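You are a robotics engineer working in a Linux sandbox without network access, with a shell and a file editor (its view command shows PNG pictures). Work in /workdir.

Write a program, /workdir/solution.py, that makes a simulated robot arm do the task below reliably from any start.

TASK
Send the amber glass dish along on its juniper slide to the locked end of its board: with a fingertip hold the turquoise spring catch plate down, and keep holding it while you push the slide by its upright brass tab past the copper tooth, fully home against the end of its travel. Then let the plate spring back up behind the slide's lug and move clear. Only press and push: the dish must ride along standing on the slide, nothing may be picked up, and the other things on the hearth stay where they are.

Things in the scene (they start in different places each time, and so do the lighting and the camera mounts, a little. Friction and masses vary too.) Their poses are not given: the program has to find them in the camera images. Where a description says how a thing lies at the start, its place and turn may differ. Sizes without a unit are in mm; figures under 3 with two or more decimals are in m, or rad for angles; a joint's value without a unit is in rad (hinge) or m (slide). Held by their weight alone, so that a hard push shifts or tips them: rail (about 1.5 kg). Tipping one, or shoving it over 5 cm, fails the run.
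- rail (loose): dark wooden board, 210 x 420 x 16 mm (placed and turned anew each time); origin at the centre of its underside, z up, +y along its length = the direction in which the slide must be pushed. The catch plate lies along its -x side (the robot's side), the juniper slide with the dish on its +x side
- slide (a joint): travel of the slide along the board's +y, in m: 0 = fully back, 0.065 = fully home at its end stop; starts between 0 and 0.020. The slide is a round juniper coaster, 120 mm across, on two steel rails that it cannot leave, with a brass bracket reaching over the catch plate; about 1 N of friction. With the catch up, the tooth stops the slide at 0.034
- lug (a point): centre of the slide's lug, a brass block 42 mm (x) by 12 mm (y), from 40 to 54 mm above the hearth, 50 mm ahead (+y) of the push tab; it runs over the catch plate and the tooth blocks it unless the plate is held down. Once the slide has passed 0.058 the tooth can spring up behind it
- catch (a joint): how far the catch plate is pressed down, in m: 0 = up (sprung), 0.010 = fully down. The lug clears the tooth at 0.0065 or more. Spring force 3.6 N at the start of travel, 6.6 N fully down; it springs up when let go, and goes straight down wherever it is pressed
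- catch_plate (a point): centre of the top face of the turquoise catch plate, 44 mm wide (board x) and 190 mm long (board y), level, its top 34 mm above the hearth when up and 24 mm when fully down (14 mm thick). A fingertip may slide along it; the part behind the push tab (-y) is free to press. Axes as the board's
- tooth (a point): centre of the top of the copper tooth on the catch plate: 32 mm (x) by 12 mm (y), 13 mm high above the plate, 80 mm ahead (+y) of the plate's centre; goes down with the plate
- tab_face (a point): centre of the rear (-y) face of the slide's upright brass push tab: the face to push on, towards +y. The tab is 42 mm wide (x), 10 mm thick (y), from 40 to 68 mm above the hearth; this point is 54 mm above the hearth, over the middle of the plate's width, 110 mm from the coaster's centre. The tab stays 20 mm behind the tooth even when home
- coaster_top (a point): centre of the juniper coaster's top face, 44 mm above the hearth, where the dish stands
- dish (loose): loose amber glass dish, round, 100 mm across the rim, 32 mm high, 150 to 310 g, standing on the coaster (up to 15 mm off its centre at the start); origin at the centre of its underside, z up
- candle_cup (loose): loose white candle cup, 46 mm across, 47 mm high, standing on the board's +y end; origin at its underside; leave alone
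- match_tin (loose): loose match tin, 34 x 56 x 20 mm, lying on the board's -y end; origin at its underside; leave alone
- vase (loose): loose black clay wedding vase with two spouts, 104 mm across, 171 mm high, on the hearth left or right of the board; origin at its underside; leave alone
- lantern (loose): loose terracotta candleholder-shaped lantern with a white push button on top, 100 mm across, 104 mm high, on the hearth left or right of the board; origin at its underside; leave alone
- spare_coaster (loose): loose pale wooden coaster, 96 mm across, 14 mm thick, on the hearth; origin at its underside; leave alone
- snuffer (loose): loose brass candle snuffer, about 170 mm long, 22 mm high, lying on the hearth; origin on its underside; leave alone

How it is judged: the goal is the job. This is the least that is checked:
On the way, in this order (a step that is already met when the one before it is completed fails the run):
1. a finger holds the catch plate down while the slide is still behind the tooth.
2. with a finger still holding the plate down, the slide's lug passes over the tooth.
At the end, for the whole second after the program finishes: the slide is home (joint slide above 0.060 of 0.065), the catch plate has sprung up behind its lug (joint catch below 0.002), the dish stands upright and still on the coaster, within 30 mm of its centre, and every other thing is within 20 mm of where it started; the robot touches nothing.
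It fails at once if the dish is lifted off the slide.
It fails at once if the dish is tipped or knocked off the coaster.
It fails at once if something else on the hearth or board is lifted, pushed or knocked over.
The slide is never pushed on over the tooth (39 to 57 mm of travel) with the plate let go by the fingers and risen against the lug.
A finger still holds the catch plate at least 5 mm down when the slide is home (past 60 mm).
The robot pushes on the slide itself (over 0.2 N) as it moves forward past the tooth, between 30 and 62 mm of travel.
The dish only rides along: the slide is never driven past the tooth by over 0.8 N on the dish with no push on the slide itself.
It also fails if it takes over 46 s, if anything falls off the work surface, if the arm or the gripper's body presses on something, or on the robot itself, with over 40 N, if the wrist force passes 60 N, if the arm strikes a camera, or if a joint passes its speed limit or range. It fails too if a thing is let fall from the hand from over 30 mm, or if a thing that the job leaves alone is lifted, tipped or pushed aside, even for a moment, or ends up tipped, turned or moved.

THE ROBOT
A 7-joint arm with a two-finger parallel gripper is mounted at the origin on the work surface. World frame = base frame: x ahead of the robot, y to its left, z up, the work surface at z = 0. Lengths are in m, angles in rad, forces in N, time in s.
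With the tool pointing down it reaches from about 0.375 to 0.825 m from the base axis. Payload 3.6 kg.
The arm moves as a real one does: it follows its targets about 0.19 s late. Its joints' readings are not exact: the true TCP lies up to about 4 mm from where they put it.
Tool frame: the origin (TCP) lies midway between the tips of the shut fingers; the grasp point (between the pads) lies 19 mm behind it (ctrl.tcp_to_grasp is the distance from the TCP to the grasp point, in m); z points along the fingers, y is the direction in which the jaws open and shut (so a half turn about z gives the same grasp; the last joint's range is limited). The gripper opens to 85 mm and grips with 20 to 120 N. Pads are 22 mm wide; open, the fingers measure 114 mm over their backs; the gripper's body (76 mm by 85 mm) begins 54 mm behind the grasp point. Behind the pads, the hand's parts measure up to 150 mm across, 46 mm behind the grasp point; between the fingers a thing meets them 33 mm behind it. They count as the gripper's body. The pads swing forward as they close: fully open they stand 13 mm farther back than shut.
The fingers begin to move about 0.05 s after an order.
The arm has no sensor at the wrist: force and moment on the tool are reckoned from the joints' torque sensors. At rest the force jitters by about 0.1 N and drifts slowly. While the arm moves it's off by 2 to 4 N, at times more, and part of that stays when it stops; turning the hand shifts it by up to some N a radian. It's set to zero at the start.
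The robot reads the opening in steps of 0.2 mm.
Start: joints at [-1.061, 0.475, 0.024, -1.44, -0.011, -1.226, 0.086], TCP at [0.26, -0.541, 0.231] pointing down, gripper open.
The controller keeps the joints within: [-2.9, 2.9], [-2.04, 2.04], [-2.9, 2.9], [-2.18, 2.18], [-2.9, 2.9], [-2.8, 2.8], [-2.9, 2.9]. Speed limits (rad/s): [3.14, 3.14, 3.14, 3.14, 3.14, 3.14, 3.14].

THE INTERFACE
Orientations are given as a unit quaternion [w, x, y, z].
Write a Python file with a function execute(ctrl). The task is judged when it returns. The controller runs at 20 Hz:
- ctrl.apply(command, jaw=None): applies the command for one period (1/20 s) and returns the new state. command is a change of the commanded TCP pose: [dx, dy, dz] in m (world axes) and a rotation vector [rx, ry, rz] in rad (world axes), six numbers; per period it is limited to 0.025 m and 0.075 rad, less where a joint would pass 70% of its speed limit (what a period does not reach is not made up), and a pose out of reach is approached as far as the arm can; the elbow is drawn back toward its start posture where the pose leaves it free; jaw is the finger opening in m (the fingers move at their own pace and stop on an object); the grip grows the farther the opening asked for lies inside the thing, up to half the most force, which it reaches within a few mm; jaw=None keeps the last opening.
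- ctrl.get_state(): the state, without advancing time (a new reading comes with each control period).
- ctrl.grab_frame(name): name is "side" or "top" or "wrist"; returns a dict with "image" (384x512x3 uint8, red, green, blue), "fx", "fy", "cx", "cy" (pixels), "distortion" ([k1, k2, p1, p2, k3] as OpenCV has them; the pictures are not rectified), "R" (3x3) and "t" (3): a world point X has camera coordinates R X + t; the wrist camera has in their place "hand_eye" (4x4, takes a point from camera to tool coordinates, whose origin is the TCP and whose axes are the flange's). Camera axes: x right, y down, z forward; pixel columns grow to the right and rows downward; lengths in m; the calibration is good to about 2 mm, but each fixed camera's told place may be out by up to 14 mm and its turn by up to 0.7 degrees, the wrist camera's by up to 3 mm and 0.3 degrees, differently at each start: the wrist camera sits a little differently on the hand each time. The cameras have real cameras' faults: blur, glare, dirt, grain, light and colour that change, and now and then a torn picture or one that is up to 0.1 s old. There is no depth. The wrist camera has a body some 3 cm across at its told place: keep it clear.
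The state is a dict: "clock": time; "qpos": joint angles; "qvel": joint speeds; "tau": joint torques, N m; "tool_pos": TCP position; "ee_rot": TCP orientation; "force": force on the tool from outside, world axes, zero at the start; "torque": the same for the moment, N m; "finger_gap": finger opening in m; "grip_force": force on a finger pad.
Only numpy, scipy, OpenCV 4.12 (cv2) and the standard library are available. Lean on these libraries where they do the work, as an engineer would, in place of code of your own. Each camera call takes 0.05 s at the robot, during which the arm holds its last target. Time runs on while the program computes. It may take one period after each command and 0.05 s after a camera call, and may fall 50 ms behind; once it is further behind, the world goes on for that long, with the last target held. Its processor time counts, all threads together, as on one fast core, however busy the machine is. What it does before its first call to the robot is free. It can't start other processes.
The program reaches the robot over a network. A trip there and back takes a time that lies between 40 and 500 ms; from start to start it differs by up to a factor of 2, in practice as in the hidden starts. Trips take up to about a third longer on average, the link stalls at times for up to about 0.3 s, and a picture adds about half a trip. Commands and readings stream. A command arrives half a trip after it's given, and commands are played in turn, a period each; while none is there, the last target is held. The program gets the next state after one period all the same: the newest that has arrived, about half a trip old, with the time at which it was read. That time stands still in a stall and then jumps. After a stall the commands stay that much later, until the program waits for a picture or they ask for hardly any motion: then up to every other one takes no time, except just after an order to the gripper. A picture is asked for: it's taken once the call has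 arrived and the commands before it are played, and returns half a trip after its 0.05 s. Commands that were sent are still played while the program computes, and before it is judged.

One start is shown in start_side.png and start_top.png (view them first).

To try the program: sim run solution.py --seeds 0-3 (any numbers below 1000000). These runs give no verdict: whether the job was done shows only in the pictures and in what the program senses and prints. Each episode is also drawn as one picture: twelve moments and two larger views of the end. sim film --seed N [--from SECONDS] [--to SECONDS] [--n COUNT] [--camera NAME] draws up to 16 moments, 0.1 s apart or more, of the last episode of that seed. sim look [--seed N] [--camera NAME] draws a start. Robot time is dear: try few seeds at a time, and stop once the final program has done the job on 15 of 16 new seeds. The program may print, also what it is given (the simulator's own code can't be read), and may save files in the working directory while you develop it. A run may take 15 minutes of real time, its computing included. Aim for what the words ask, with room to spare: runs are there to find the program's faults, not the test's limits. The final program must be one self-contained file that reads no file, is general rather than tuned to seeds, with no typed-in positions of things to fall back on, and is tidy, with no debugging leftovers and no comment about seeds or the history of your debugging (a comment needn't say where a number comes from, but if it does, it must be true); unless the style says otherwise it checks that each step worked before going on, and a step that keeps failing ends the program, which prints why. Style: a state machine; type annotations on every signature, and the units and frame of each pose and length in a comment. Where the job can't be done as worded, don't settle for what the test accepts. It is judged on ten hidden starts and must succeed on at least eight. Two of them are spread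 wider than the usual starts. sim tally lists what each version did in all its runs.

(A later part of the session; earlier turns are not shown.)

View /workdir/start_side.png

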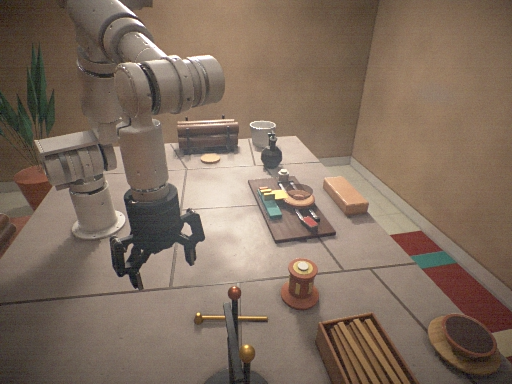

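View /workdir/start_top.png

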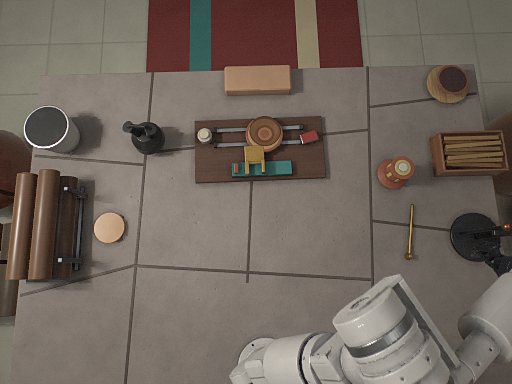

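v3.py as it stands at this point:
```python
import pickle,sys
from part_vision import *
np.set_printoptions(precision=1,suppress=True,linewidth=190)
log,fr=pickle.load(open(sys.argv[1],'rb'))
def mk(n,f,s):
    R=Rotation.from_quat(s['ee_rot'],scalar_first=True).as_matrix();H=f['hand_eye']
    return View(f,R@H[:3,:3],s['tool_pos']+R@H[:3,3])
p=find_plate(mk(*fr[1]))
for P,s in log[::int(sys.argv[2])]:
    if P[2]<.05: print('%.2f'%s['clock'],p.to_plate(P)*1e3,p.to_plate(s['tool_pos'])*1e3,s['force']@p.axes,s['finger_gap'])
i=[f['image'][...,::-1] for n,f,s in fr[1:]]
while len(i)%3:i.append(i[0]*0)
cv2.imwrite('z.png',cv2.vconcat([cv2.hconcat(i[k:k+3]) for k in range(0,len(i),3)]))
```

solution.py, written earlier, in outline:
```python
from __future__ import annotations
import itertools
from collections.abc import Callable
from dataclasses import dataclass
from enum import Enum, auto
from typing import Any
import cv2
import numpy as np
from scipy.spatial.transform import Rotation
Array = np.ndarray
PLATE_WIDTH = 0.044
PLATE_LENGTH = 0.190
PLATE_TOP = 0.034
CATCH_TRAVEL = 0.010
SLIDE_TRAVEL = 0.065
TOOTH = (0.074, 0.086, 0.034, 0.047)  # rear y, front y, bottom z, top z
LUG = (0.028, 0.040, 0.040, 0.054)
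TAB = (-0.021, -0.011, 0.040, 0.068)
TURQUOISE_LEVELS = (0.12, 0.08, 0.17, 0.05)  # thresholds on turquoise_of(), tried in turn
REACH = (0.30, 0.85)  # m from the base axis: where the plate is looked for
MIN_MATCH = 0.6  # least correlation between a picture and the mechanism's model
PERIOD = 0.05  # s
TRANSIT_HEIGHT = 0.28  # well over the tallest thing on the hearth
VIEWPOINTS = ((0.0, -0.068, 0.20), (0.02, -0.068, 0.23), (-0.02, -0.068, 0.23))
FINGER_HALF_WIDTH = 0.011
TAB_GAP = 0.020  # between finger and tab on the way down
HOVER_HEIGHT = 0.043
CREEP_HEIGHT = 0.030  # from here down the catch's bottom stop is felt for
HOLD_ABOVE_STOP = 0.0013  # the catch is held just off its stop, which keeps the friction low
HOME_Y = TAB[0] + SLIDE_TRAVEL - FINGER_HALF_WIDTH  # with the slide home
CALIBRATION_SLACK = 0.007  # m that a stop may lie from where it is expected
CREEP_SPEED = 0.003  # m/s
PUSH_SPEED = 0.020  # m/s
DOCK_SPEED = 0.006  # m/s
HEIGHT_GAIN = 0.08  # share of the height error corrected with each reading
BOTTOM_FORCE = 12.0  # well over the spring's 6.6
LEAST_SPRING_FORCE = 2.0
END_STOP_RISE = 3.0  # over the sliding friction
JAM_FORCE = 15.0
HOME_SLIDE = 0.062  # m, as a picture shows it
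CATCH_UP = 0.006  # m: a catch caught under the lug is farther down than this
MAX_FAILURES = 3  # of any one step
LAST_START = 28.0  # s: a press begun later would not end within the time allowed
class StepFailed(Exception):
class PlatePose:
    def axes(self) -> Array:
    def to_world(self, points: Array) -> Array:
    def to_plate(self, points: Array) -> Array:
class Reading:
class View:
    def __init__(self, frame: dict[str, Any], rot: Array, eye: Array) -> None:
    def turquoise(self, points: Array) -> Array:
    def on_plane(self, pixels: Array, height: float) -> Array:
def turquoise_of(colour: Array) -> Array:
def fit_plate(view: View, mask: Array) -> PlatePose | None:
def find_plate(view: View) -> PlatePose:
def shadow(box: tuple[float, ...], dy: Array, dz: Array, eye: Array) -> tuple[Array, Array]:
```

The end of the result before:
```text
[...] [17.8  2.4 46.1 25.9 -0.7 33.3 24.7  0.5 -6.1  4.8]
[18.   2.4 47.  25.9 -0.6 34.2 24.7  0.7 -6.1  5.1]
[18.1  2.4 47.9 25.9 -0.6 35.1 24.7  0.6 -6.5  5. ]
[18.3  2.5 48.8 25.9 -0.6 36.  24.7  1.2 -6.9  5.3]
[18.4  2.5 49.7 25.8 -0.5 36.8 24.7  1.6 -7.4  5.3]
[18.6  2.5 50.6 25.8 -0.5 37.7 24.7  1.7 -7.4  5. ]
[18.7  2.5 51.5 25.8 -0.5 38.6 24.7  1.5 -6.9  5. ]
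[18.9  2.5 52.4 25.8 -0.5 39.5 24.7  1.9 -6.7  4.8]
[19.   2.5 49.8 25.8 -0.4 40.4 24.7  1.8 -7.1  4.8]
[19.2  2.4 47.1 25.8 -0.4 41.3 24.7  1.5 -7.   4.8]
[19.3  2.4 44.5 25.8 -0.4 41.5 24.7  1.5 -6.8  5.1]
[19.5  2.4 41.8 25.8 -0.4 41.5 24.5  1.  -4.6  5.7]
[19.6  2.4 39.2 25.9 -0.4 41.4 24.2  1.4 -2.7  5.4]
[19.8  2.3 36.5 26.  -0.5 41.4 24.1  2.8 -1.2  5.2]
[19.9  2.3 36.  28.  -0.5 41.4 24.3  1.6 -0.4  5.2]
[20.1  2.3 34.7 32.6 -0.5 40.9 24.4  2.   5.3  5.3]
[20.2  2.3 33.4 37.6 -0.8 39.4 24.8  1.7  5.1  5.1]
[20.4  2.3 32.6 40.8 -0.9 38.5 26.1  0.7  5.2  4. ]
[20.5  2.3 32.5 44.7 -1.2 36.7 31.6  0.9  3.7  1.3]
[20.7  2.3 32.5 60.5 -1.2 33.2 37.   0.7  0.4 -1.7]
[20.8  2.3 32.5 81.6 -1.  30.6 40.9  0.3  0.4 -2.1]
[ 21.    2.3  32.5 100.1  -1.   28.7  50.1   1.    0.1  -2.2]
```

```bash
cd /workdir; sim film --seed 3 --from 12 --to 19.5 --n 16 --camera wrist;  sim film --seed 4 --from 12 --to 19.5 --n 16 --camera top; ls -t pics | head -3
```

```text
picture: /workdir/pics/part_0_3.png
picture: /workdir/pics/part_1_4.png
part_1_4.png
part_0_3.png
film_4_4.png
```

View /workdir/pics/part_0_3.png

View /workdir/pics/part_1_4.png

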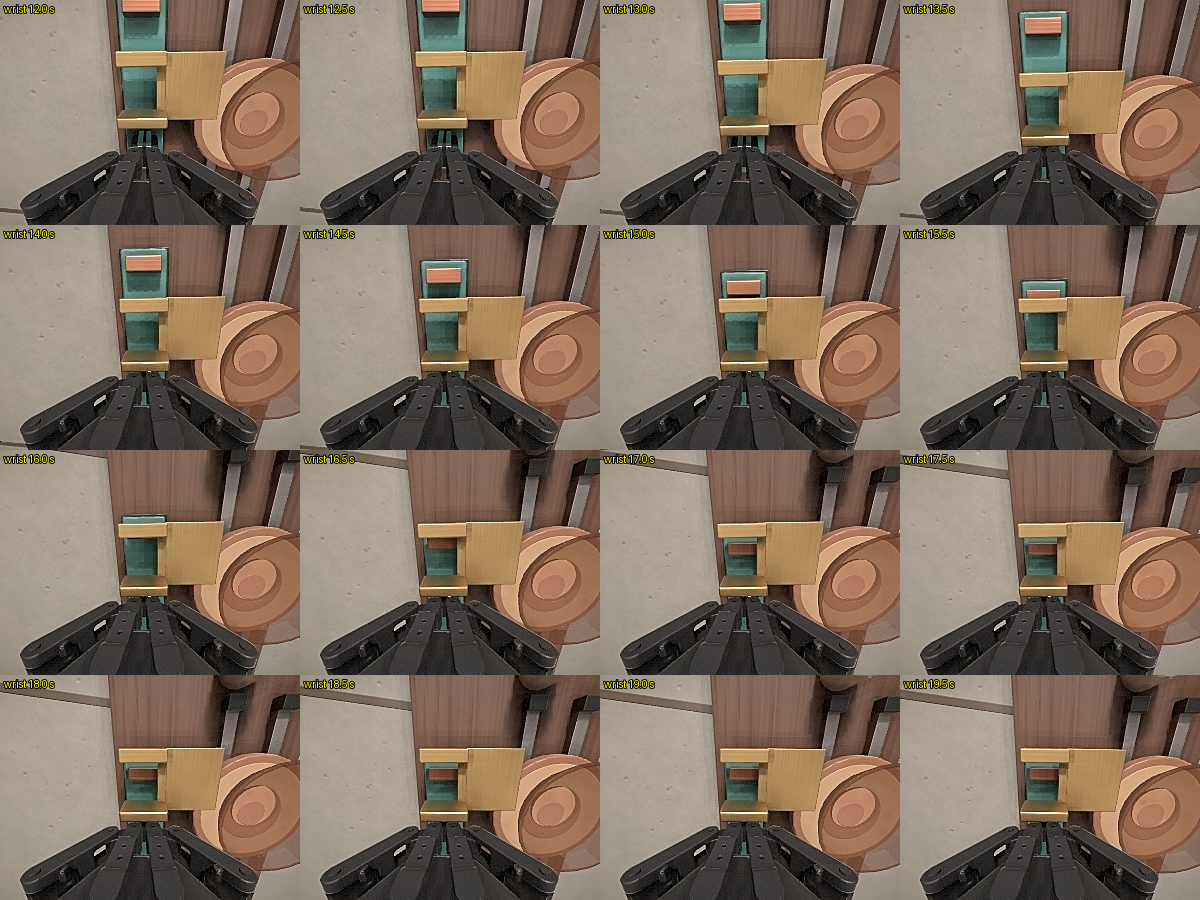

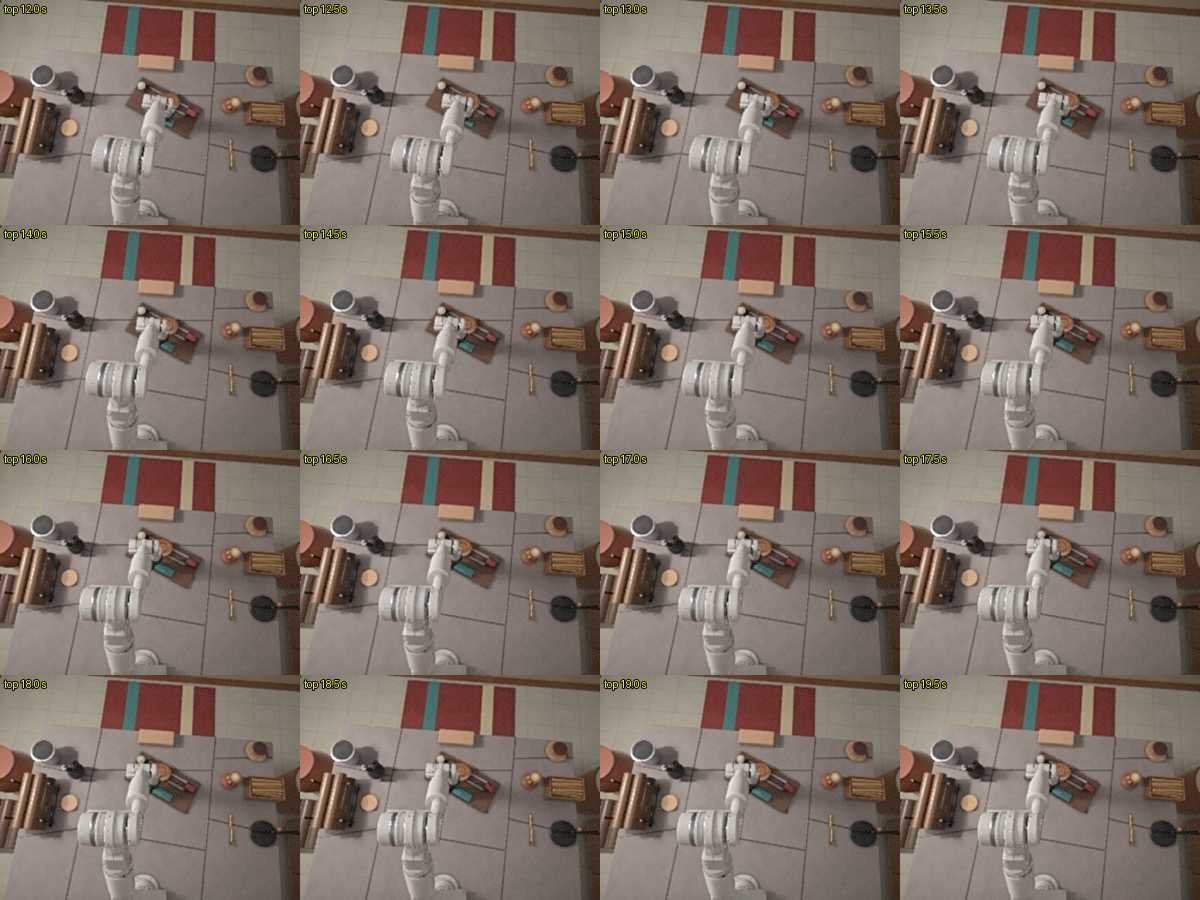

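```bash
cd /workdir; cat > exp2.py <<'E'

AMP=0.0
def glide(self,speed,twist=False):
    self.ph=getattr(self,'ph',0)+(1 if twist else 0)
    want=self.heading+(AMP*np.sin(2*np.pi*self.ph/14) if twist else 0)
    rise = np.clip(self.hold_height - self.arm.position[2], -0.003, 0.003) * HEIGHT_GAIN
    self.arm.step(self.plate.axes @ [0.0, speed * PERIOD, rise],np.clip(want-self.arm.heading,-.065,.065))
Job.glide=glide
def push(self):
    def read():
        v=self.arm.look('wrist')
        try: r=read_mechanism(v,self.plate,self.finger_y+.012,np.array([.009]))
        except StepFailed as e: print(e);return None
        print('t %.1f y %.1f shift %.1f slide %.1f  off %.1f F %.1f'%(self.arm.clock,self.finger_y*1e3,r.shift*1e3,r.slide*1e3,(self.finger_y-r.shift-r.slide)*1e3,self.resistance));return r
    def adv(goal):
        while self.finger_y<goal-.001 and self.arm.clock<35: self.glide(np.clip(goal-self.finger_y,.003,.012),True)
        for _ in range(10): self.glide(0)
    read()
    for y in (-.008,.008,.022): adv(y);r=read()
    if r: adv(self.finger_y+.066-r.slide);read()
    return State.RELEASE
Job.push=push
E
cat solution.py exp2.py logger.py > dev.py; sim run dev.py --seeds 5-6; sed -i 's/^AMP=0.0/AMP=0.13/' dev.py;  sim run dev.py --seeds 3; python3 an.py 3;  python3 an.py 1 v | tail -n +7
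```

```text
seed 5: ran (37.63 s)
  peaks (forces smoothed over 0.04 s; joint_speed as a share of its limit): {'wrist_N': 17.73, 'joint_speed': 0.25}
  printed:
    t 12.2 y -51.7 shift 3.0 slide -2.0  off -52.7 F -1.2
    t 17.9 y -8.0 shift -0.5 slide 30.5  off -38.0 F 6.3
    the tab, lug and tooth cannot be made out
    t 23.5 y 21.8 shift -9.5 slide 7.5  off 23.8 F 5.5
    the tab, lug and tooth cannot be made out
    SURVEY failed: no turquoise shape of the catch plate's size is in view
    SURVEY failed: no turquoise shape of the catch plate's size is in view
    SURVEY failed: no turquoise shape of the catch plate's size is in view
    Gave up: SURVEY failed 3 times.
    data/run_532014.pkl
seed 6: ran (30.76 s, 0.1 s of it while the program computed)
  peaks (forces smoothed over 0.04 s; joint_speed as a share of its limit): {'wrist_N': 16.82, 'joint_speed': 0.19}
  printed:
    t 12.8 y -32.2 shift 0.5 slide 19.5  off -52.2 F 0.1
    t 17.3 y -7.4 shift 0.5 slide 27.5  off -35.4 F 7.6
    t 20.1 y 7.7 shift 0.5 slide 42.0  off -34.8 F 7.6
    t 22.8 y 21.7 shift -1.0 slide 55.5  off -32.8 F 8.1
    t 25.3 y 32.2 shift 1.5 slide 56.5  off -25.8 F 9.3
    Done: the slide is home (65.0 mm by the camera) and the catch is up.
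    data/run_802254.pkl
seed 5 drawn, picture: /workdir/pics/film_6_5.png
seed 6 drawn, picture: /workdir/pics/film_6_6.png
2 run
seed 3: ran (30.65 s)
  peaks (forces smoothed over 0.04 s; joint_speed as a share of its limit): {'wrist_N': 17.11, 'joint_speed': 0.29}
  printed:
    t 12.1 y -50.6 shift 3.0 slide -1.5  off -52.1 F 0.4
    t 17.7 y -6.6 shift -0.5 slide 30.0  off -36.1 F 4.0
    t 20.3 y 8.8 shift 0.0 slide 44.0  off -35.2 F 3.9
    t 22.8 y 22.5 shift -1.5 slide 56.0  off -32.0 F 4.3
    t 25.4 y 32.9 shift 2.0 slide 66.0  off -35.1 F 4.5
    Done: the slide is home (65.0 mm by the camera) and the catch is up.
    data/run_838792.pkl
seed 3 drawn, picture: /workdir/pics/film_7_3.png
1 run
data/run_802254.pkl T 29.0 q7 -1.3597235092858562
    [595.   70.4   0. ] [0. 0.] yaw -7.5 shift -0.5 slide 20.0 catch -4
    [594.3  70.4   0. ] [-0.7 -0.1] yaw -7.5 shift -0.5 slide 20.5 catch -4
    [594.   70.6   0. ] [-1.   0.1] yaw -7.7 shift -3.0 slide 20.0 catch 8
    the tab, lug and tooth cannot be made out
    [591.4  70.9   0. ] [-3.7  0. ] yaw -9.9 shift -4.5 slide 42.5 catch -2
    no turquoise shape of the catch plate's size is in view
    no turquoise shape of the catch plate's size is in view
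    [594.4  73.3   0. ] [-0.9  2.8] yaw -8.0 shift 0.5 slide 65.0 catch -6
    [594.3  73.3   0. ] [-1.1  2.8] yaw -8.1 shift 0.5 slide 65.0 catch -4
    bottom 23.5 peakFz 16.8  z-bottom over tooth..home 1.3..1.4  x -2.3..-1.4  yend 32.0 slideF 7.8 endF 9.3
data/run_532014.pkl T 36.1 q7 -1.476459117302786
    [499.3 -25.1   0. ] [0. 0.] yaw -12.9 shift 0.0 slide 1.0 catch 0
    [499.1 -25.6   0. ] [-0.1 -0.6] yaw -13.0 shift 0.0 slide 1.0 catch 0
    [500.1 -26.5   0. ] [ 1.  -1.2] yaw -5.5 shift 11.5 slide 2.5 catch 16
    the tab, lug and tooth cannot be made out
    the tab, lug and tooth cannot be made out
    no turquoise shape of the catch plate's size is in view
    no turquoise shape of the catch plate's size is in view
    no turquoise shape of the catch plate's size is in view
    no turquoise shape of the catch plate's size is in view
    no turquoise shape of the catch plate's size is in view
    bottom 23.5 peakFz 19.4  z-bottom over tooth..home 1.3..1.4  x -3.3..-2.0  yend 79.8 slideF 6.0 endF 7.1
data/run_838792.pkl T 29.0417 q7 -1.95086995186635
    [ 521.4 -120.9    0. ] [0. 0.] yaw 4.2 shift 0.5 slide 2.0 catch -2
    [ 523.5 -121.4    0. ] [ 2.  -0.6] yaw 3.7 shift 0.5 slide 1.5 catch -2
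    no turquoise shape of the catch plate's size is in view
    no turquoise shape of the catch plate's size is in view
    no turquoise shape of the catch plate's size is in view
    no turquoise shape of the catch plate's size is in view
    no turquoise shape of the catch plate's size is in view
    [ 521.7 -117.4    0. ] [0.5 3.5] yaw 3.5 shift 1.0 slide 65.0 catch -4
    [ 521.6 -118.4    0. ] [0.4 2.5] yaw 3.6 shift 1.0 slide 65.0 catch -4
    bottom 23.4 peakFz 16.6  z-bottom over tooth..home 0.3..2.7  x -2.8..-0.9  yend 32.3 slideF 4.9 endF 7.9
    no turquoise shape of the catch plate's size is in view
    no turquoise shape of the catch plate's size is in view
    [ 521.7 -117.4    0. ] [0.5 3.5] yaw 3.5 shift 1.0 slide 65.0 catch -4
    [ 521.6 -118.4    0. ] [0.4 2.5] yaw 3.6 shift 1.0 slide 65.0 catch -4
    bottom 23.4 peakFz 16.6  z-bottom over tooth..home 0.3..2.7  x -2.8..-0.9  yend 32.3 slideF 4.9 endF 7.9
[ 10.9   1.6 -50.9  22.    0.1 -51.2  23.6   2.8  -0.8   5.4]
[ 11.1   1.6 -50.9  21.6   0.2 -51.2  23.5   1.5   0.    9.6]
[ 11.2   1.6 -50.9  21.1   0.2 -51.2  23.4   0.8   0.7  13.2]
[ 11.4   1.6 -50.9  24.7   0.2 -51.3  23.3   0.    1.2  16.3]
[ 11.5   1.6 -50.9  24.7   0.2 -51.2  23.4   0.    0.9  12.4]
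[ 11.7   1.6 -50.9  24.7   0.2 -51.2  23.5   1.7  -0.1   6.8]
[ 11.8   1.6 -50.9  24.7   0.2 -51.2  23.7   2.1  -0.5   4.7]
[ 12.2   1.6 -50.3  24.7   0.2 -51.2  24.    2.3  -0.3   4.6]
[ 12.3   1.6 -48.5  24.9   0.2 -51.1  23.8   0.1  -0.9   4.3]
[ 12.5   1.6 -46.7  25.2   0.2 -51.2  23.5   0.    0.7   9.1]
[ 12.6   1.6 -44.9  25.5  -0.3 -51.   23.9   5.3  -1.2   3.7]
[ 12.8   1.6 -43.1  25.5  -1.2 -50.6  25.4   1.5  -2.6   4.1]
[ 12.9   1.6 -41.3  25.3  -1.3 -50.4  25.9   0.2  -2.6   3.8]
[ 13.1   1.7 -39.5  25.1  -1.2 -48.9  24.2   0.5  -4.4   4. ]
[ 13.2   1.7 -37.7  25.2  -1.4 -47.8  23.8   1.4  -4.6   4.7]
[ 13.4   1.7 -35.9  25.4  -1.9 -46.8  24.3   3.1  -4.4   3.4]
[ 13.5   1.7 -34.1  25.4  -2.4 -44.2  25.5   1.   -3.8   3.8]
[ 13.7   1.7 -32.3  25.2  -2.3 -43.3  25.7   0.3  -3.1   3.3]
[ 13.8   1.7 -30.5  25.   -2.  -41.7  24.2   0.8  -4.6   5.3]
[ 14.    1.8 -28.7  25.2  -2.1 -41.   24.    1.6  -4.1   4.8]
[ 14.1   1.8 -26.9  25.3  -3.  -38.7  24.8   0.6  -3.7   3.8]
[ 14.3   1.8 -25.1  25.1  -3.1 -37.   25.8  -0.   -4.4   3.3]
[ 14.4   1.8 -23.3  24.9  -2.7 -35.9  25.3  -0.4  -5.5   4.3]
[ 14.6   1.8 -21.5  24.9  -2.4 -34.2  24.   -0.5  -5.3   4.2]
[ 14.7   1.8 -19.7  25.1  -2.4 -33.1  24.   -0.9  -5.7   3.7]
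[ 14.9   1.9 -17.9  25.1  -3.2 -30.7  25.3  -0.7  -5.4   3.9]
[ 14.9   1.9 -16.1  24.9  -3.3 -30.2  25.6  -0.9  -5.9   3.4]
[ 15.2   1.9 -14.3  24.7  -2.5 -27.5  24.9  -1.2  -6.1   4.5]
[ 15.3   1.9 -12.5  24.7  -2.3 -26.7  24.   -0.4  -6.1   5.3]
[ 15.5   1.9 -10.7  24.9  -2.1 -25.3  23.8   1.1  -7.5   4.2]
[ 15.6   1.9  -8.9  25.1  -2.3 -24.2  24.1   2.6  -6.1   4.9]
[ 15.8   2.   -7.1  25.1  -3.1 -22.   25.4   2.7  -6.    4.1]
[ 15.9   2.   -5.3  24.9  -3.  -20.7  25.6   0.9  -6.9   5.4]
[ 16.1   2.   -3.6  24.8  -2.2 -18.3  24.2   0.9  -6.9   3.4]
[ 16.2   2.   -2.2  25.   -2.  -16.8  24.1   0.6  -7.7   5. ]
[ 16.4   2.   -1.   25.1  -2.7 -14.7  24.8   1.7  -6.5   3.8]
[ 16.5   2.   -0.2  25.   -2.9 -13.4  25.5  -0.6  -6.4   4.3]
[ 16.7   2.    0.5  24.7  -2.6 -12.   25.4  -2.6  -6.2   4.3]
[ 16.8   2.    1.   24.7  -2.  -10.4  24.   -1.3  -6.4   3.9]
[17.   2.   1.4 24.9 -1.9 -9.8 23.9 -0.1 -5.1  4.2]
[17.1  2.   1.6 25.  -2.6 -8.4 25.1  0.7 -4.   4.6]
[17.3  2.   1.6 24.9 -2.6 -7.8 25.4  0.9 -4.5  4.3]
[17.4  2.   1.6 24.8 -2.4 -7.5 24.9 -1.1 -3.5  5.5]
[17.7  2.   2.2 24.8 -2.3 -7.2 24.  -0.2 -3.7  5.3]
[17.9  2.1  4.  25.  -2.2 -7.  23.7 -0.1 -3.4  6.5]
[18.   2.1  5.8 25.2 -1.9 -6.3 23.7  0.6 -5.2  5.1]
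[18.2  2.1  7.6 25.4 -2.3 -5.1 24.2  3.7 -6.2  4.9]
[18.3  2.1  9.3 25.4 -2.8 -3.2 25.8  1.7 -6.6  4.6]
[18.5  2.1 10.8 25.1 -2.6 -1.8 26.1  0.5 -7.5  5.3]
[18.6  2.1 12.1 24.8 -1.8  0.4 24.7  2.2 -6.   3.9]
[18.8  2.1 13.1 24.9 -1.6  1.7 24.   0.9 -6.   4.9]
[18.9  2.1 13.9 25.1 -2.3  3.2 24.7  1.6 -4.8  4.2]
[19.1  2.1 14.5 25.  -2.4  4.1 25.6  0.4 -5.5  3.6]
[19.2  2.2 15.  24.7 -2.3  4.6 25.5 -0.6 -5.5  4.8]
[19.4  2.2 15.4 24.7 -1.7  5.8 23.7 -0.6 -4.9  5.8]
[19.5  2.2 15.9 24.9 -1.7  6.  23.7  0.5 -4.7  5.3]
[19.7  2.2 16.2 25.1 -2.1  7.2 25.   0.7 -4.7  4.8]
[19.8  2.2 16.2 25.  -2.1  7.7 25.5  0.4 -4.2  4.9]
[20.   2.2 16.2 24.8 -2.   8.1 24.8  0.1 -3.5  5.8]
[20.1  2.2 16.2 24.8 -1.9  8.2 24.4 -0.1 -3.7  5.8]
[20.4  2.2 18.  24.9 -1.9  8.2 24.3 -0.2 -2.9  5.6]
[20.6  2.2 19.8 25.  -1.9  8.3 24.5  0.1 -3.7  4.8]
[20.7  2.2 21.6 25.1 -1.6  9.3 23.9 -0.  -5.6  5.5]
[20.9  2.2 23.3 25.3 -1.5 10.3 24.   0.9 -7.2  4.4]
[21.   2.2 24.9 25.4 -2.3 12.6 25.4  1.1 -4.9  3.7]
[21.2  2.3 26.1 25.1 -2.3 14.3 26.1 -0.7 -6.4  4.7]
[21.3  2.3 27.1 24.8 -1.7 15.7 25.4 -0.3 -5.8 11.9]
[21.5  2.3 27.9 24.8 -1.3 17.2 24.   1.2 -6.8  5.3]
[21.6  2.3 28.5 25.  -1.5 17.9 24.2  2.5 -6.1  4.5]
[21.8  2.3 29.  25.  -2.  19.2 25.4  0.6 -4.9  4.8]
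[21.9  2.3 29.4 24.8 -2.  19.6 25.6  0.7 -4.5  5.5]
[22.1  2.3 29.9 24.7 -1.6 20.4 24.1  0.7 -3.8  5.2]
[22.2  2.3 30.  24.9 -1.4 20.9 23.7  0.  -4.8  6.4]
[22.4  2.3 30.  25.1 -1.8 21.5 24.1  2.3 -4.9  5.2]
[22.5  2.3 30.  25.2 -1.9 21.9 24.7  0.6 -4.3  4.7]
[22.8  2.3 30.5 25.2 -1.9 21.9 24.9  0.5 -4.3  4.7]
[22.9  2.3 32.  25.1 -1.9 22.  25.   1.  -4.2  4.7]
[23.1  2.3 33.5 24.9 -1.8 22.7 25.7  0.7 -4.8  4.3]
[23.2  2.3 34.9 24.7 -1.8 23.  25.8  0.5 -4.8  4.6]
[23.4  2.3 36.1 24.6 -1.3 24.8 23.9  0.5 -6.5  4.2]
[23.5  2.4 37.1 24.8 -1.1 25.7 23.7  0.6 -6.5  4.7]
[23.7  2.4 38.  25.  -1.7 27.  24.4  1.5 -4.2  3.8]
[23.8  2.4 38.7 25.  -1.9 28.1 25.5 -0.6 -4.4  4.7]
[24.   2.4 39.3 24.7 -1.7 28.5 25.3 -1.3 -6.2  6.1]
[24.1  2.4 39.7 24.7 -1.1 28.8 24.1 -0.2 -7.3  5.8]
[24.3  2.4 40.2 24.9 -0.9 29.3 24.  -0.3 -5.6  6. ]
[24.4  2.4 40.7 25.  -1.7 30.2 25.2  0.7 -5.8  3.2]
[24.6  2.4 41.1 24.8 -1.8 30.5 25.8  0.1 -6.3  5.6]
[24.8  2.4 41.6 24.6 -1.4 30.9 25.2 -0.5 -6.4 12.5]
[24.9  2.4 41.7 24.6 -1.  31.7 23.7  0.5 -5.4  5.1]
[25.1  2.4 41.7 24.8 -1.3 31.9 24.   2.9 -4.6  3.7]
[25.2  2.4 41.7 24.9 -1.7 32.3 24.6  1.6 -4.4  3.5]
[25.5  2.4 41.  24.9 -1.7 32.3 25.   0.9 -4.6  3.3]
[25.6  2.4 38.9 24.8 -1.7 32.3 25.   0.6 -4.6  3.3]
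[25.8  2.3 36.9 24.7 -1.7 32.3 25.1  0.1 -3.5  3.5]
[25.9  2.3 34.8 24.6 -1.6 32.3 25.3 -0.7 -4.4  3.8]
[26.1  2.3 32.7 24.4 -1.6 32.4 25.4 -0.7 -3.8  3.5]
[26.2  2.3 30.7 24.3 -1.6 32.3 25.1 -2.1 -2.2  4. ]
[26.4  2.3 29.2 24.5 -1.6 32.3 24.5 -2.6 -0.8  4.3]
[26.5  2.3 28.4 27.6 -1.6 32.3 24.2 -2.2  1.9  4.2]
[26.7  2.3 27.  32.6 -1.6 32.2 24.6 -1.3  1.9  4. ]
[26.8  2.3 25.8 37.2 -1.6 32.3 26.5 -0.6  1.1  2.9]
[27.   2.2 25.3 39.2 -1.3 32.2 31.4 -1.9  1.4  1.5]
[27.1  2.2 25.3 47.3  2.  29.4 36.6  0.9  0.  -1.9]
[27.3  2.2 25.3 66.3  0.8 26.  41.9  0.3 -0.5 -2.7]
[27.4  2.2 25.3 87.9  0.1 23.1 53.6 -0.5 -0.8 -3.2]
```

```bash
cd /workdir; cat > v4.py <<'E'
import pickle,sys
from solution import *
rows=[]
for fn,ks in (('532014',(3,4,5,6,7,8)),('802254',(3,4,5,6,7,8)),('838792',(3,4,5,6,7,8))):
    log,fr=pickle.load(open(f'data/run_{fn}.pkl','rb'))
    a=[fr[k][1]['image'][:260,170:330] for k in ks]
    t=[cv2.cvtColor(np.uint8(np.clip(turquoise_of(cv2.GaussianBlur(x.astype(np.float32),(0,0),.7))*500+128,0,255)),cv2.COLOR_GRAY2BGR) for x in a]
    rows.append(cv2.hconcat([x[...,::-1] for x in a]+t[1:5]))
cv2.imwrite('z.png',cv2.resize(cv2.vconcat(rows),None,fx=1.25,fy=1.25))
E
python3 v4.py
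```

View /workdir/z.png

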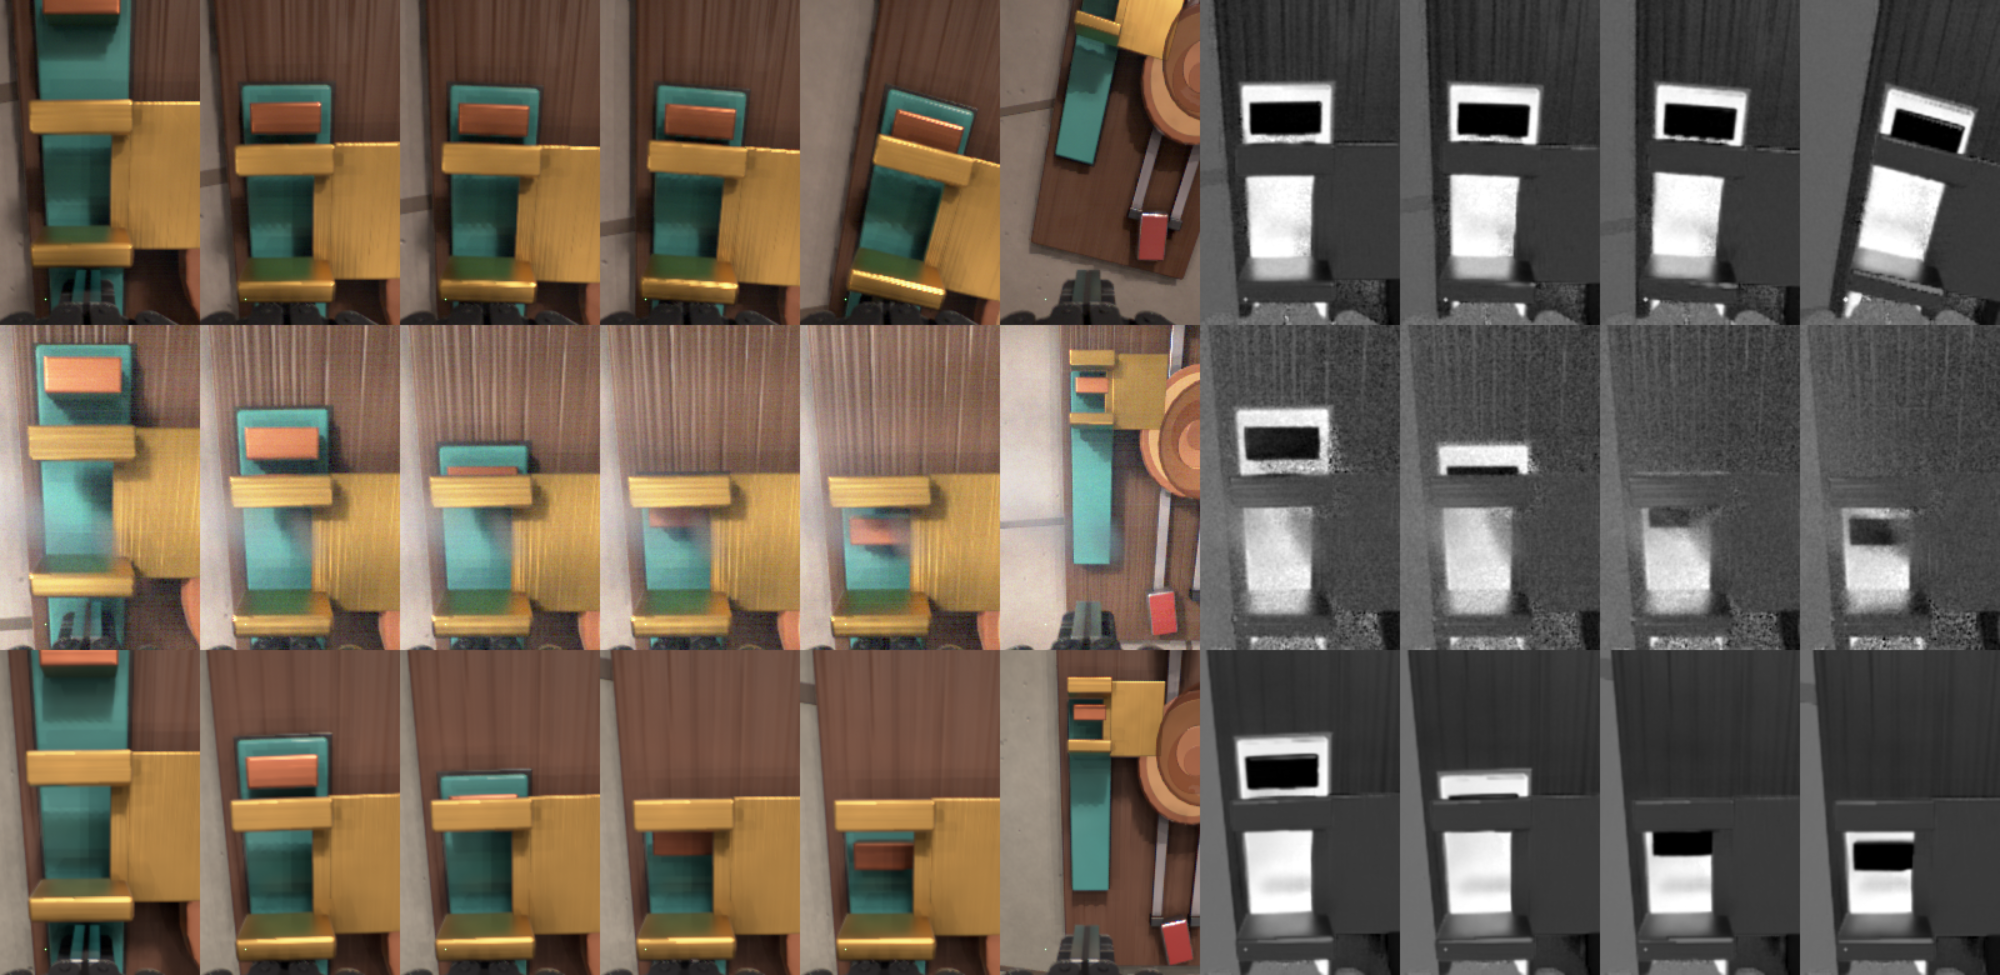

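```bash
cd /workdir; python3 v3.py data/run_532014.pkl 5 | tail -n +16 | head -70; python3 v3.py data/run_802254.pkl 5 | tail -n +16; sim film --seed 5 --from 12 --to 24 --n 16 --camera wrist
```

View /workdir/pics/film_6_5.png

```text
10.47 [ -0.2 -51.6  23.7] [ -1.4 -52.3  25.3] [ 6.2 -3.8  6.2] 0.0
10.72 [ -0.2 -51.6  22.9] [ -1.4 -52.3  24.6] [ 6.4 -3.9  6.4] 0.0
10.97 [ -0.2 -51.6  22.2] [ -1.4 -52.3  23.9] [ 6.2 -3.8  6.8] 0.0
11.21 [ -0.2 -51.6  21.4] [ -1.3 -52.3  23.5] [ 4.9 -3.7 12.2] 0.0
11.46 [ -0.2 -51.6  24.8] [ -1.3 -52.3  23.3] [ 2.9 -3.7 19.1] 0.0
11.71 [ -0.2 -51.6  24.8] [ -1.4 -52.3  23.6] [ 5.4 -3.9  7.9] 0.0
12.25 [ -0.2 -51.   24.9] [ -1.4 -52.3  24.1] [ 5.6 -3.9  6.3] 0.0
12.50 [ -0.1 -48.   25.1] [ -1.4 -52.3  24.3] [ 5.4 -4.   6. ] 0.0
12.75 [ -0.1 -45.   25.3] [ -1.3 -52.2  24.8] [ 4.6 -8.1  6.1] 0.0
12.99 [ -0.1 -42.   25.2] [ -1.4 -52.1  25.4] [ 4.4 -8.3  5.9] 0.0
13.25 [ -0.1 -39.   24.9] [ -2.  -49.7  25.6] [  2.9 -10.1   5.3] -0.0
13.50 [ -0.1 -36.   24.5] [ -2.3 -46.8  25.5] [  2.7 -10.6   4.8] -0.0
13.76 [ -0.1 -33.   24.3] [ -2.6 -43.9  25.2] [  3.  -10.8   4.7] -0.0
14.00 [ -0.1 -30.   24.2] [ -2.9 -41.   25. ] [  3.1 -10.5   5.9] -0.0
14.26 [ -0.1 -27.   24.2] [ -3.3 -38.   24.8] [  3.  -10.4   5.4] -0.0
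14.51 [ -0.1 -24.   24.2] [ -3.4 -35.5  24.8] [  2.4 -11.5   5.1] -0.0
14.75 [ -0.1 -21.   24.2] [ -3.4 -32.6  24.8] [  1.8 -11.7   5.4] -0.0
15.01 [ -0.1 -18.   24.2] [ -3.4 -29.5  24.8] [  1.1 -11.8   6.5] -0.0
15.26 [ -0.1 -15.   24.2] [ -3.4 -26.6  24.8] [  0.4 -11.5   6.3] -0.0
15.50 [ -0.1 -12.   24.3] [ -3.4 -23.9  24.8] [  0.6 -11.5   5.9] -0.0
15.75 [-0.1 -9.  24.3] [ -3.4 -21.6  24.8] [  0.5 -11.6   5.9] -0.0
16.01 [-0.1 -6.1 24.3] [ -3.4 -18.5  24.8] [  0.3 -11.4   5.9] -0.0
16.25 [-0.1 -3.9 24.3] [ -3.4 -15.7  24.8] [  0.7 -11.6   5.3] -0.0
16.50 [-0.1 -2.4 24.3] [ -3.4 -13.2  24.8] [  1.6 -11.8   5.3] -0.0
16.75 [-0.1 -1.5 24.3] [ -3.4 -11.4  24.8] [  1.2 -11.4   5.8] -0.0
17.00 [-0.1 -0.7 24.3] [ -3.4 -10.3  24.8] [  1.  -11.5   6.1] -0.0
17.25 [-0.1 -0.1 24.4] [-3.4 -9.5 24.8] [  1.  -11.4   6.1] -0.0
17.50 [-0.1 -0.1 24.4] [-3.4 -8.7 24.8] [  0.9 -11.3   5.7] -0.0
17.98 [-0.1  0.5 24.4] [-3.4 -8.6 24.8] [  0.8 -11.5   5.7] -0.0
18.22 [-0.1  3.5 24.4] [-3.4 -7.8 24.8] [  0.3 -11.7   5.8] -0.0
18.47 [-0.1  6.5 24.4] [-3.3 -5.3 24.8] [  0.7 -10.6   5.6] -0.0
18.71 [-0.   9.3 24.4] [-3.3 -2.3 24.8] [  0.6 -11.1   6.2] -0.0
18.97 [-0.  11.4 24.4] [-3.3  0.6 24.8] [  0.9 -11.3   6.4] -0.0
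19.21 [-0.  12.9 24.4] [-3.2  2.7 24.8] [  0.3 -11.1   6.5] -0.0
19.47 [-0.  13.8 24.4] [-3.2  4.3 24.8] [  1.  -11.2   6.6] -0.0
19.72 [-0.  14.6 24.4] [-3.2  5.4 24.8] [  1.6 -11.2   6.9] -0.0
19.98 [-0.  15.3 24.4] [-3.2  6.2 24.8] [  1.4 -11.2   7. ] -0.0
20.23 [-0.  15.6 24.4] [-3.2  6.9 24.8] [  1.5 -11.2   7.1] -0.0
20.48 [-0.  15.6 24.4] [-3.2  7.2 24.8] [  1.4 -11.3   6.9] -0.0
20.91 [-0.  17.4 24.4] [-3.2  7.3 24.8] [  1.4 -11.4   7. ] -0.0
21.16 [-0.  20.4 24.4] [-3.1  8.9 24.9] [  2.  -11.6   7.2] -0.0
21.40 [-0.  23.3 24.4] [-3.1 11.7 24.8] [  2.3 -11.2   7.3] -0.0
21.64 [-0.  25.4 24.3] [-3.  14.3 24.8] [  2.7 -11.6   7.3] -0.0
21.90 [-0.  27.  24.3] [-3.  16.6 24.8] [  2.6 -10.9   6.7] -0.0
22.15 [-0.  28.  24.3] [-3.  18.1 24.8] [  2.5 -10.8   6.8] -0.0
22.41 [-0.  28.8 24.3] [-3.  19.2 24.8] [  2.7 -10.7   6.6] -0.0
22.66 [-0.  29.5 24.3] [-3.  19.9 24.8] [  2.4 -10.5   6.5] -0.0
22.88 [-0.  30.1 24.3] [-3.  20.5 24.8] [  2.4 -10.5   6.3] -0.0
23.13 [-0.  30.1 24.3] [-2.9 21.1 24.8] [  2.2 -10.6   6.3] -0.0
23.59 [-0.  30.7 24.3] [-2.9 21.2 24.8] [  2.4 -10.7   6.2] -0.0
23.84 [-0.  33.7 24.3] [-3.  21.7 24.9] [  2.4 -11.3   5.9] -0.0
24.09 [ 0.  36.7 24.3] [-2.9 24.3 24.9] [  2.  -11.6   6.2] -0.0
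24.34 [ 0.  39.7 24.3] [-2.8 27.2 24.8] [  1.7 -11.7   6.3] -0.0
24.59 [ 0.  42.7 24.3] [-2.8 30.1 24.8] [  1.5 -11.9   5.4] -0.0
24.83 [ 0.  45.7 24.3] [-2.8 32.9 24.8] [  1.9 -11.7   5.2] -0.0
25.10 [ 0.  48.7 24.3] [-2.7 35.9 24.8] [  2.3 -12.    5. ] -0.0
25.34 [ 0.  51.7 24.3] [-2.7 38.7 24.8] [  2.  -11.8   4.9] -0.0
25.59 [ 0.  54.7 24.3] [-2.6 41.6 24.8] [  1.6 -12.    5.4] -0.0
25.84 [ 0.  57.7 24.3] [-2.6 44.7 24.8] [  1.7 -11.6   5.9] -0.0
26.10 [ 0.  60.7 24.3] [-2.5 47.8 24.8] [  2.  -11.6   5.7] -0.0
26.35 [ 0.  63.7 24.3] [-2.5 50.7 24.8] [  2.1 -11.6   5.6] -0.0
26.60 [ 0.1 66.7 24.3] [-2.4 53.7 24.8] [  2.3 -11.    5.8] -0.0
26.83 [ 0.1 69.7 24.3] [-2.4 56.5 24.8] [  1.6 -10.8   5.9] -0.0
27.10 [ 0.1 72.7 24.3] [-2.3 59.7 24.8] [  2.2 -10.7   5.8] -0.0
27.35 [ 0.1 75.7 24.3] [-2.3 62.7 24.8] [  1.8 -11.2   5.9] -0.0
27.45 [ 0.1 78.7 24.3] [-2.3 63.9 24.8] [  1.7 -10.8   5.8] -0.0
27.85 [ 0.1 81.7 24.3] [-2.2 67.3 24.8] [  1.7 -11.4   5.6] -0.0
28.10 [ 0.1 84.6 24.3] [-2.1 69.9 24.8] [  1.9 -11.3   5.8] -0.0
28.34 [ 0.1 86.7 24.3] [-2.1 72.8 24.8] [  2.  -11.2   5. ] -0.0
28.58 [ 0.1 88.1 24.3] [-2.1 75.3 24.8] [  1.6 -11.1   6.2] -0.0
11.03 [ -0.7 -32.3  23.5] [ -2.  -32.8  25.1] [-0.7 -4.7  6.8] 0.0
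11.28 [ -0.7 -32.3  22.8] [ -2.  -32.8  24.5] [-0.5 -4.8  7.1] 0.0
11.53 [ -0.7 -32.3  22. ] [ -2.  -32.8  23.7] [-0.4 -5.   7.2] 0.0
11.78 [ -0.7 -32.3  21.3] [ -1.9 -32.8  23.5] [-2.2 -4.9 12.9] 0.0
12.02 [ -0.7 -32.3  24.8] [ -1.9 -32.8  23.4] [-4.3 -4.8 18.1] 0.0
12.22 [ -0.7 -32.3  24.8] [ -1.9 -32.8  23.5] [-2.8 -5.2 11.5] 0.0
12.53 [ -0.7 -32.3  24.8] [ -2.  -32.8  23.8] [-1.  -5.4  7.4] 0.0
13.07 [ -0.7 -29.3  25. ] [ -2.  -32.8  24.1] [-1.1 -6.   6.7] 0.0
13.32 [ -0.7 -26.3  25.2] [ -1.9 -32.8  24.5] [-2.2 -6.1  6.3] 0.0
13.57 [ -0.7 -23.3  25.2] [ -1.9 -32.7  25.1] [-3.2 -8.4  6.1] 0.0
13.82 [ -0.7 -20.3  25. ] [ -1.9 -32.7  25.5] [ -3.  -10.1   5.9] 0.0
14.07 [ -0.7 -17.3  24.7] [ -2.  -32.4  25.6] [ -2.3 -11.9   5.6] 0.0
14.32 [ -0.7 -14.3  24.4] [ -2.3 -29.9  25.2] [ -3.2 -11.6   5.7] -0.0
14.57 [ -0.7 -11.3  24.3] [ -2.5 -27.1  24.9] [ -3.8 -11.9   6.1] -0.0
14.59 [-0.7 -8.3 24.2] [ -2.5 -26.8  24.8] [ -4.  -11.7   6.1] -0.0
15.07 [-0.7 -5.3 24.2] [ -2.5 -23.3  24.7] [ -3.9 -12.    6.7] -0.0
15.32 [-0.7 -2.3 24.3] [ -2.5 -20.7  24.6] [ -3.4 -12.2   6.7] -0.0
15.57 [-0.7  0.4 24.3] [ -2.4 -17.7  24.6] [ -3.6 -11.6   6.8] -0.0
15.80 [-0.7  2.4 24.4] [ -2.4 -15.4  24.7] [ -3.2 -12.1   6.3] -0.0
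16.07 [-0.7  3.8 24.4] [ -2.4 -12.7  24.7] [ -3.4 -12.3   5.7] -0.0
16.32 [-0.7  4.7 24.4] [ -2.4 -10.7  24.7] [ -3.6 -12.5   6. ] -0.0
16.57 [-0.7  5.3 24.4] [-2.3 -9.3 24.7] [ -3.5 -12.4   5.9] -0.0
16.82 [-0.7  5.3 24.4] [-2.3 -8.1 24.7] [ -3.1 -13.    5.7] -0.0
17.39 [-0.7  5.9 24.4] [-2.3 -7.9 24.8] [ -3.3 -12.9   5.6] -0.0
17.64 [-0.7  8.9 24.4] [-2.3 -7.4 24.8] [ -3.6 -13.2   5.4] -0.0
17.89 [-0.7 11.9 24.4] [-2.3 -4.6 24.8] [ -3.3 -13.    5.2] -0.0
18.14 [-0.7 14.6 24.4] [-2.2 -1.7 24.8] [ -4.1 -12.9   5.2] -0.0
18.38 [-0.7 16.6 24.4] [-2.2  0.9 24.8] [ -4.3 -12.7   5.8] -0.0
18.63 [-0.7 18.  24.4] [-2.1  3.  24.8] [ -4.4 -12.7   5.9] -0.0
18.89 [-0.7 19.  24.4] [-2.1  4.4 24.8] [ -4.2 -13.1   5.5] -0.0
19.13 [-0.7 19.7 24.4] [-2.1  5.4 24.8] [ -4.  -12.7   5.8] -0.0
19.39 [-0.7 20.5 24.4] [-2.1  6.2 24.8] [ -3.8 -12.6   5.8] -0.0
19.63 [-0.7 20.8 24.4] [-2.1  6.9 24.8] [ -3.7 -12.7   6. ] -0.0
19.88 [-0.7 20.8 24.4] [-2.1  7.2 24.7] [ -3.8 -13.1   6.3] -0.0
20.15 [-0.7 22.6 24.4] [-2.1  7.2 24.7] [ -3.7 -12.9   6.4] -0.0
20.57 [-0.7 25.6 24.4] [-2.   7.8 24.9] [ -3.5 -13.4   6.4] -0.0
20.82 [-0.7 28.6 24.4] [-2.  10.3 24.8] [ -3.6 -13.    6. ] -0.0
21.07 [-0.7 31.  24.4] [-1.9 13.2 24.8] [ -3.8 -13.4   5.6] -0.0
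21.32 [-0.7 32.8 24.4] [-1.9 15.8 24.8] [ -3.4 -13.6   5.8] -0.0
21.57 [-0.7 34.  24.4] [-1.8 17.9 24.8] [ -4.  -13.4   6.1] -0.0
21.82 [-0.7 34.8 24.4] [-1.8 19.3 24.8] [ -3.5 -13.3   6. ] -0.0
22.07 [-0.7 35.5 24.4] [-1.8 20.5 24.8] [ -4.1 -13.    5.9] -0.0
22.32 [-0.7 35.5 24.4] [-1.7 21.1 24.8] [ -4.1 -13.1   5.9] -0.0
22.57 [-0.7 35.5 24.4] [-1.7 21.1 24.7] [ -4.4 -13.2   6. ] -0.0
23.02 [-0.7 38.2 24.4] [-1.7 21.4 24.8] [ -4.3 -12.9   5.8] -0.0
23.26 [-0.7 40.6 24.3] [-1.7 23.4 24.8] [ -4.3 -13.5   6.6] -0.0
23.51 [-0.7 42.4 24.3] [-1.6 25.7 24.8] [ -4.6 -13.9   6.4] -0.0
23.77 [-0.7 43.6 24.3] [-1.6 27.8 24.8] [ -4.5 -13.7   6.4] -0.0
24.01 [-0.7 44.5 24.3] [-1.6 29.  24.7] [ -4.1 -13.6   6. ] -0.0
24.25 [-0.7 45.2 24.3] [-1.5 29.7 24.7] [ -4.1 -14.2   6. ] -0.0
24.51 [-0.7 46.  24.3] [-1.4 30.4 24.7] [ -3.8 -14.4   5.9] -0.0
24.77 [-0.7 46.3 24.3] [-1.4 31.2 24.8] [ -3.7 -14.5   5.8] -0.0
25.00 [-0.7 46.3 24.3] [-1.4 31.6 24.8] [ -3.6 -14.7   6. ] -0.0
25.45 [-0.7 43.3 24.3] [-1.4 31.6 24.8] [ -3.6 -14.4   6.2] -0.0
25.71 [-0.7 38.4 24.3] [-1.3 31.6 24.7] [ -4.5 -12.    6.1] -0.0
25.95 [-0.7 33.5 24.4] [-1.3 31.5 23.9] [-4.  -9.7  6.4] -0.0
26.21 [-0.7 28.6 24.9] [-1.4 31.5 23.5] [-4.  -6.9 13.7] -0.0
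26.44 [-0.7 27.3 29.8] [-1.4 31.4 23.5] [-3.6 -3.1 11.8] -0.0
26.70 [-0.7 25.1 37.8] [-1.5 30.9 25.4] [-2.2 -1.2  5.4] -0.0
26.96 [-0.7 24.6 43.6] [-2.7 26.6 33.8] [-3.4 -4.3  0.5] 0.0
picture: /workdir/pics/part_2_5.png
```

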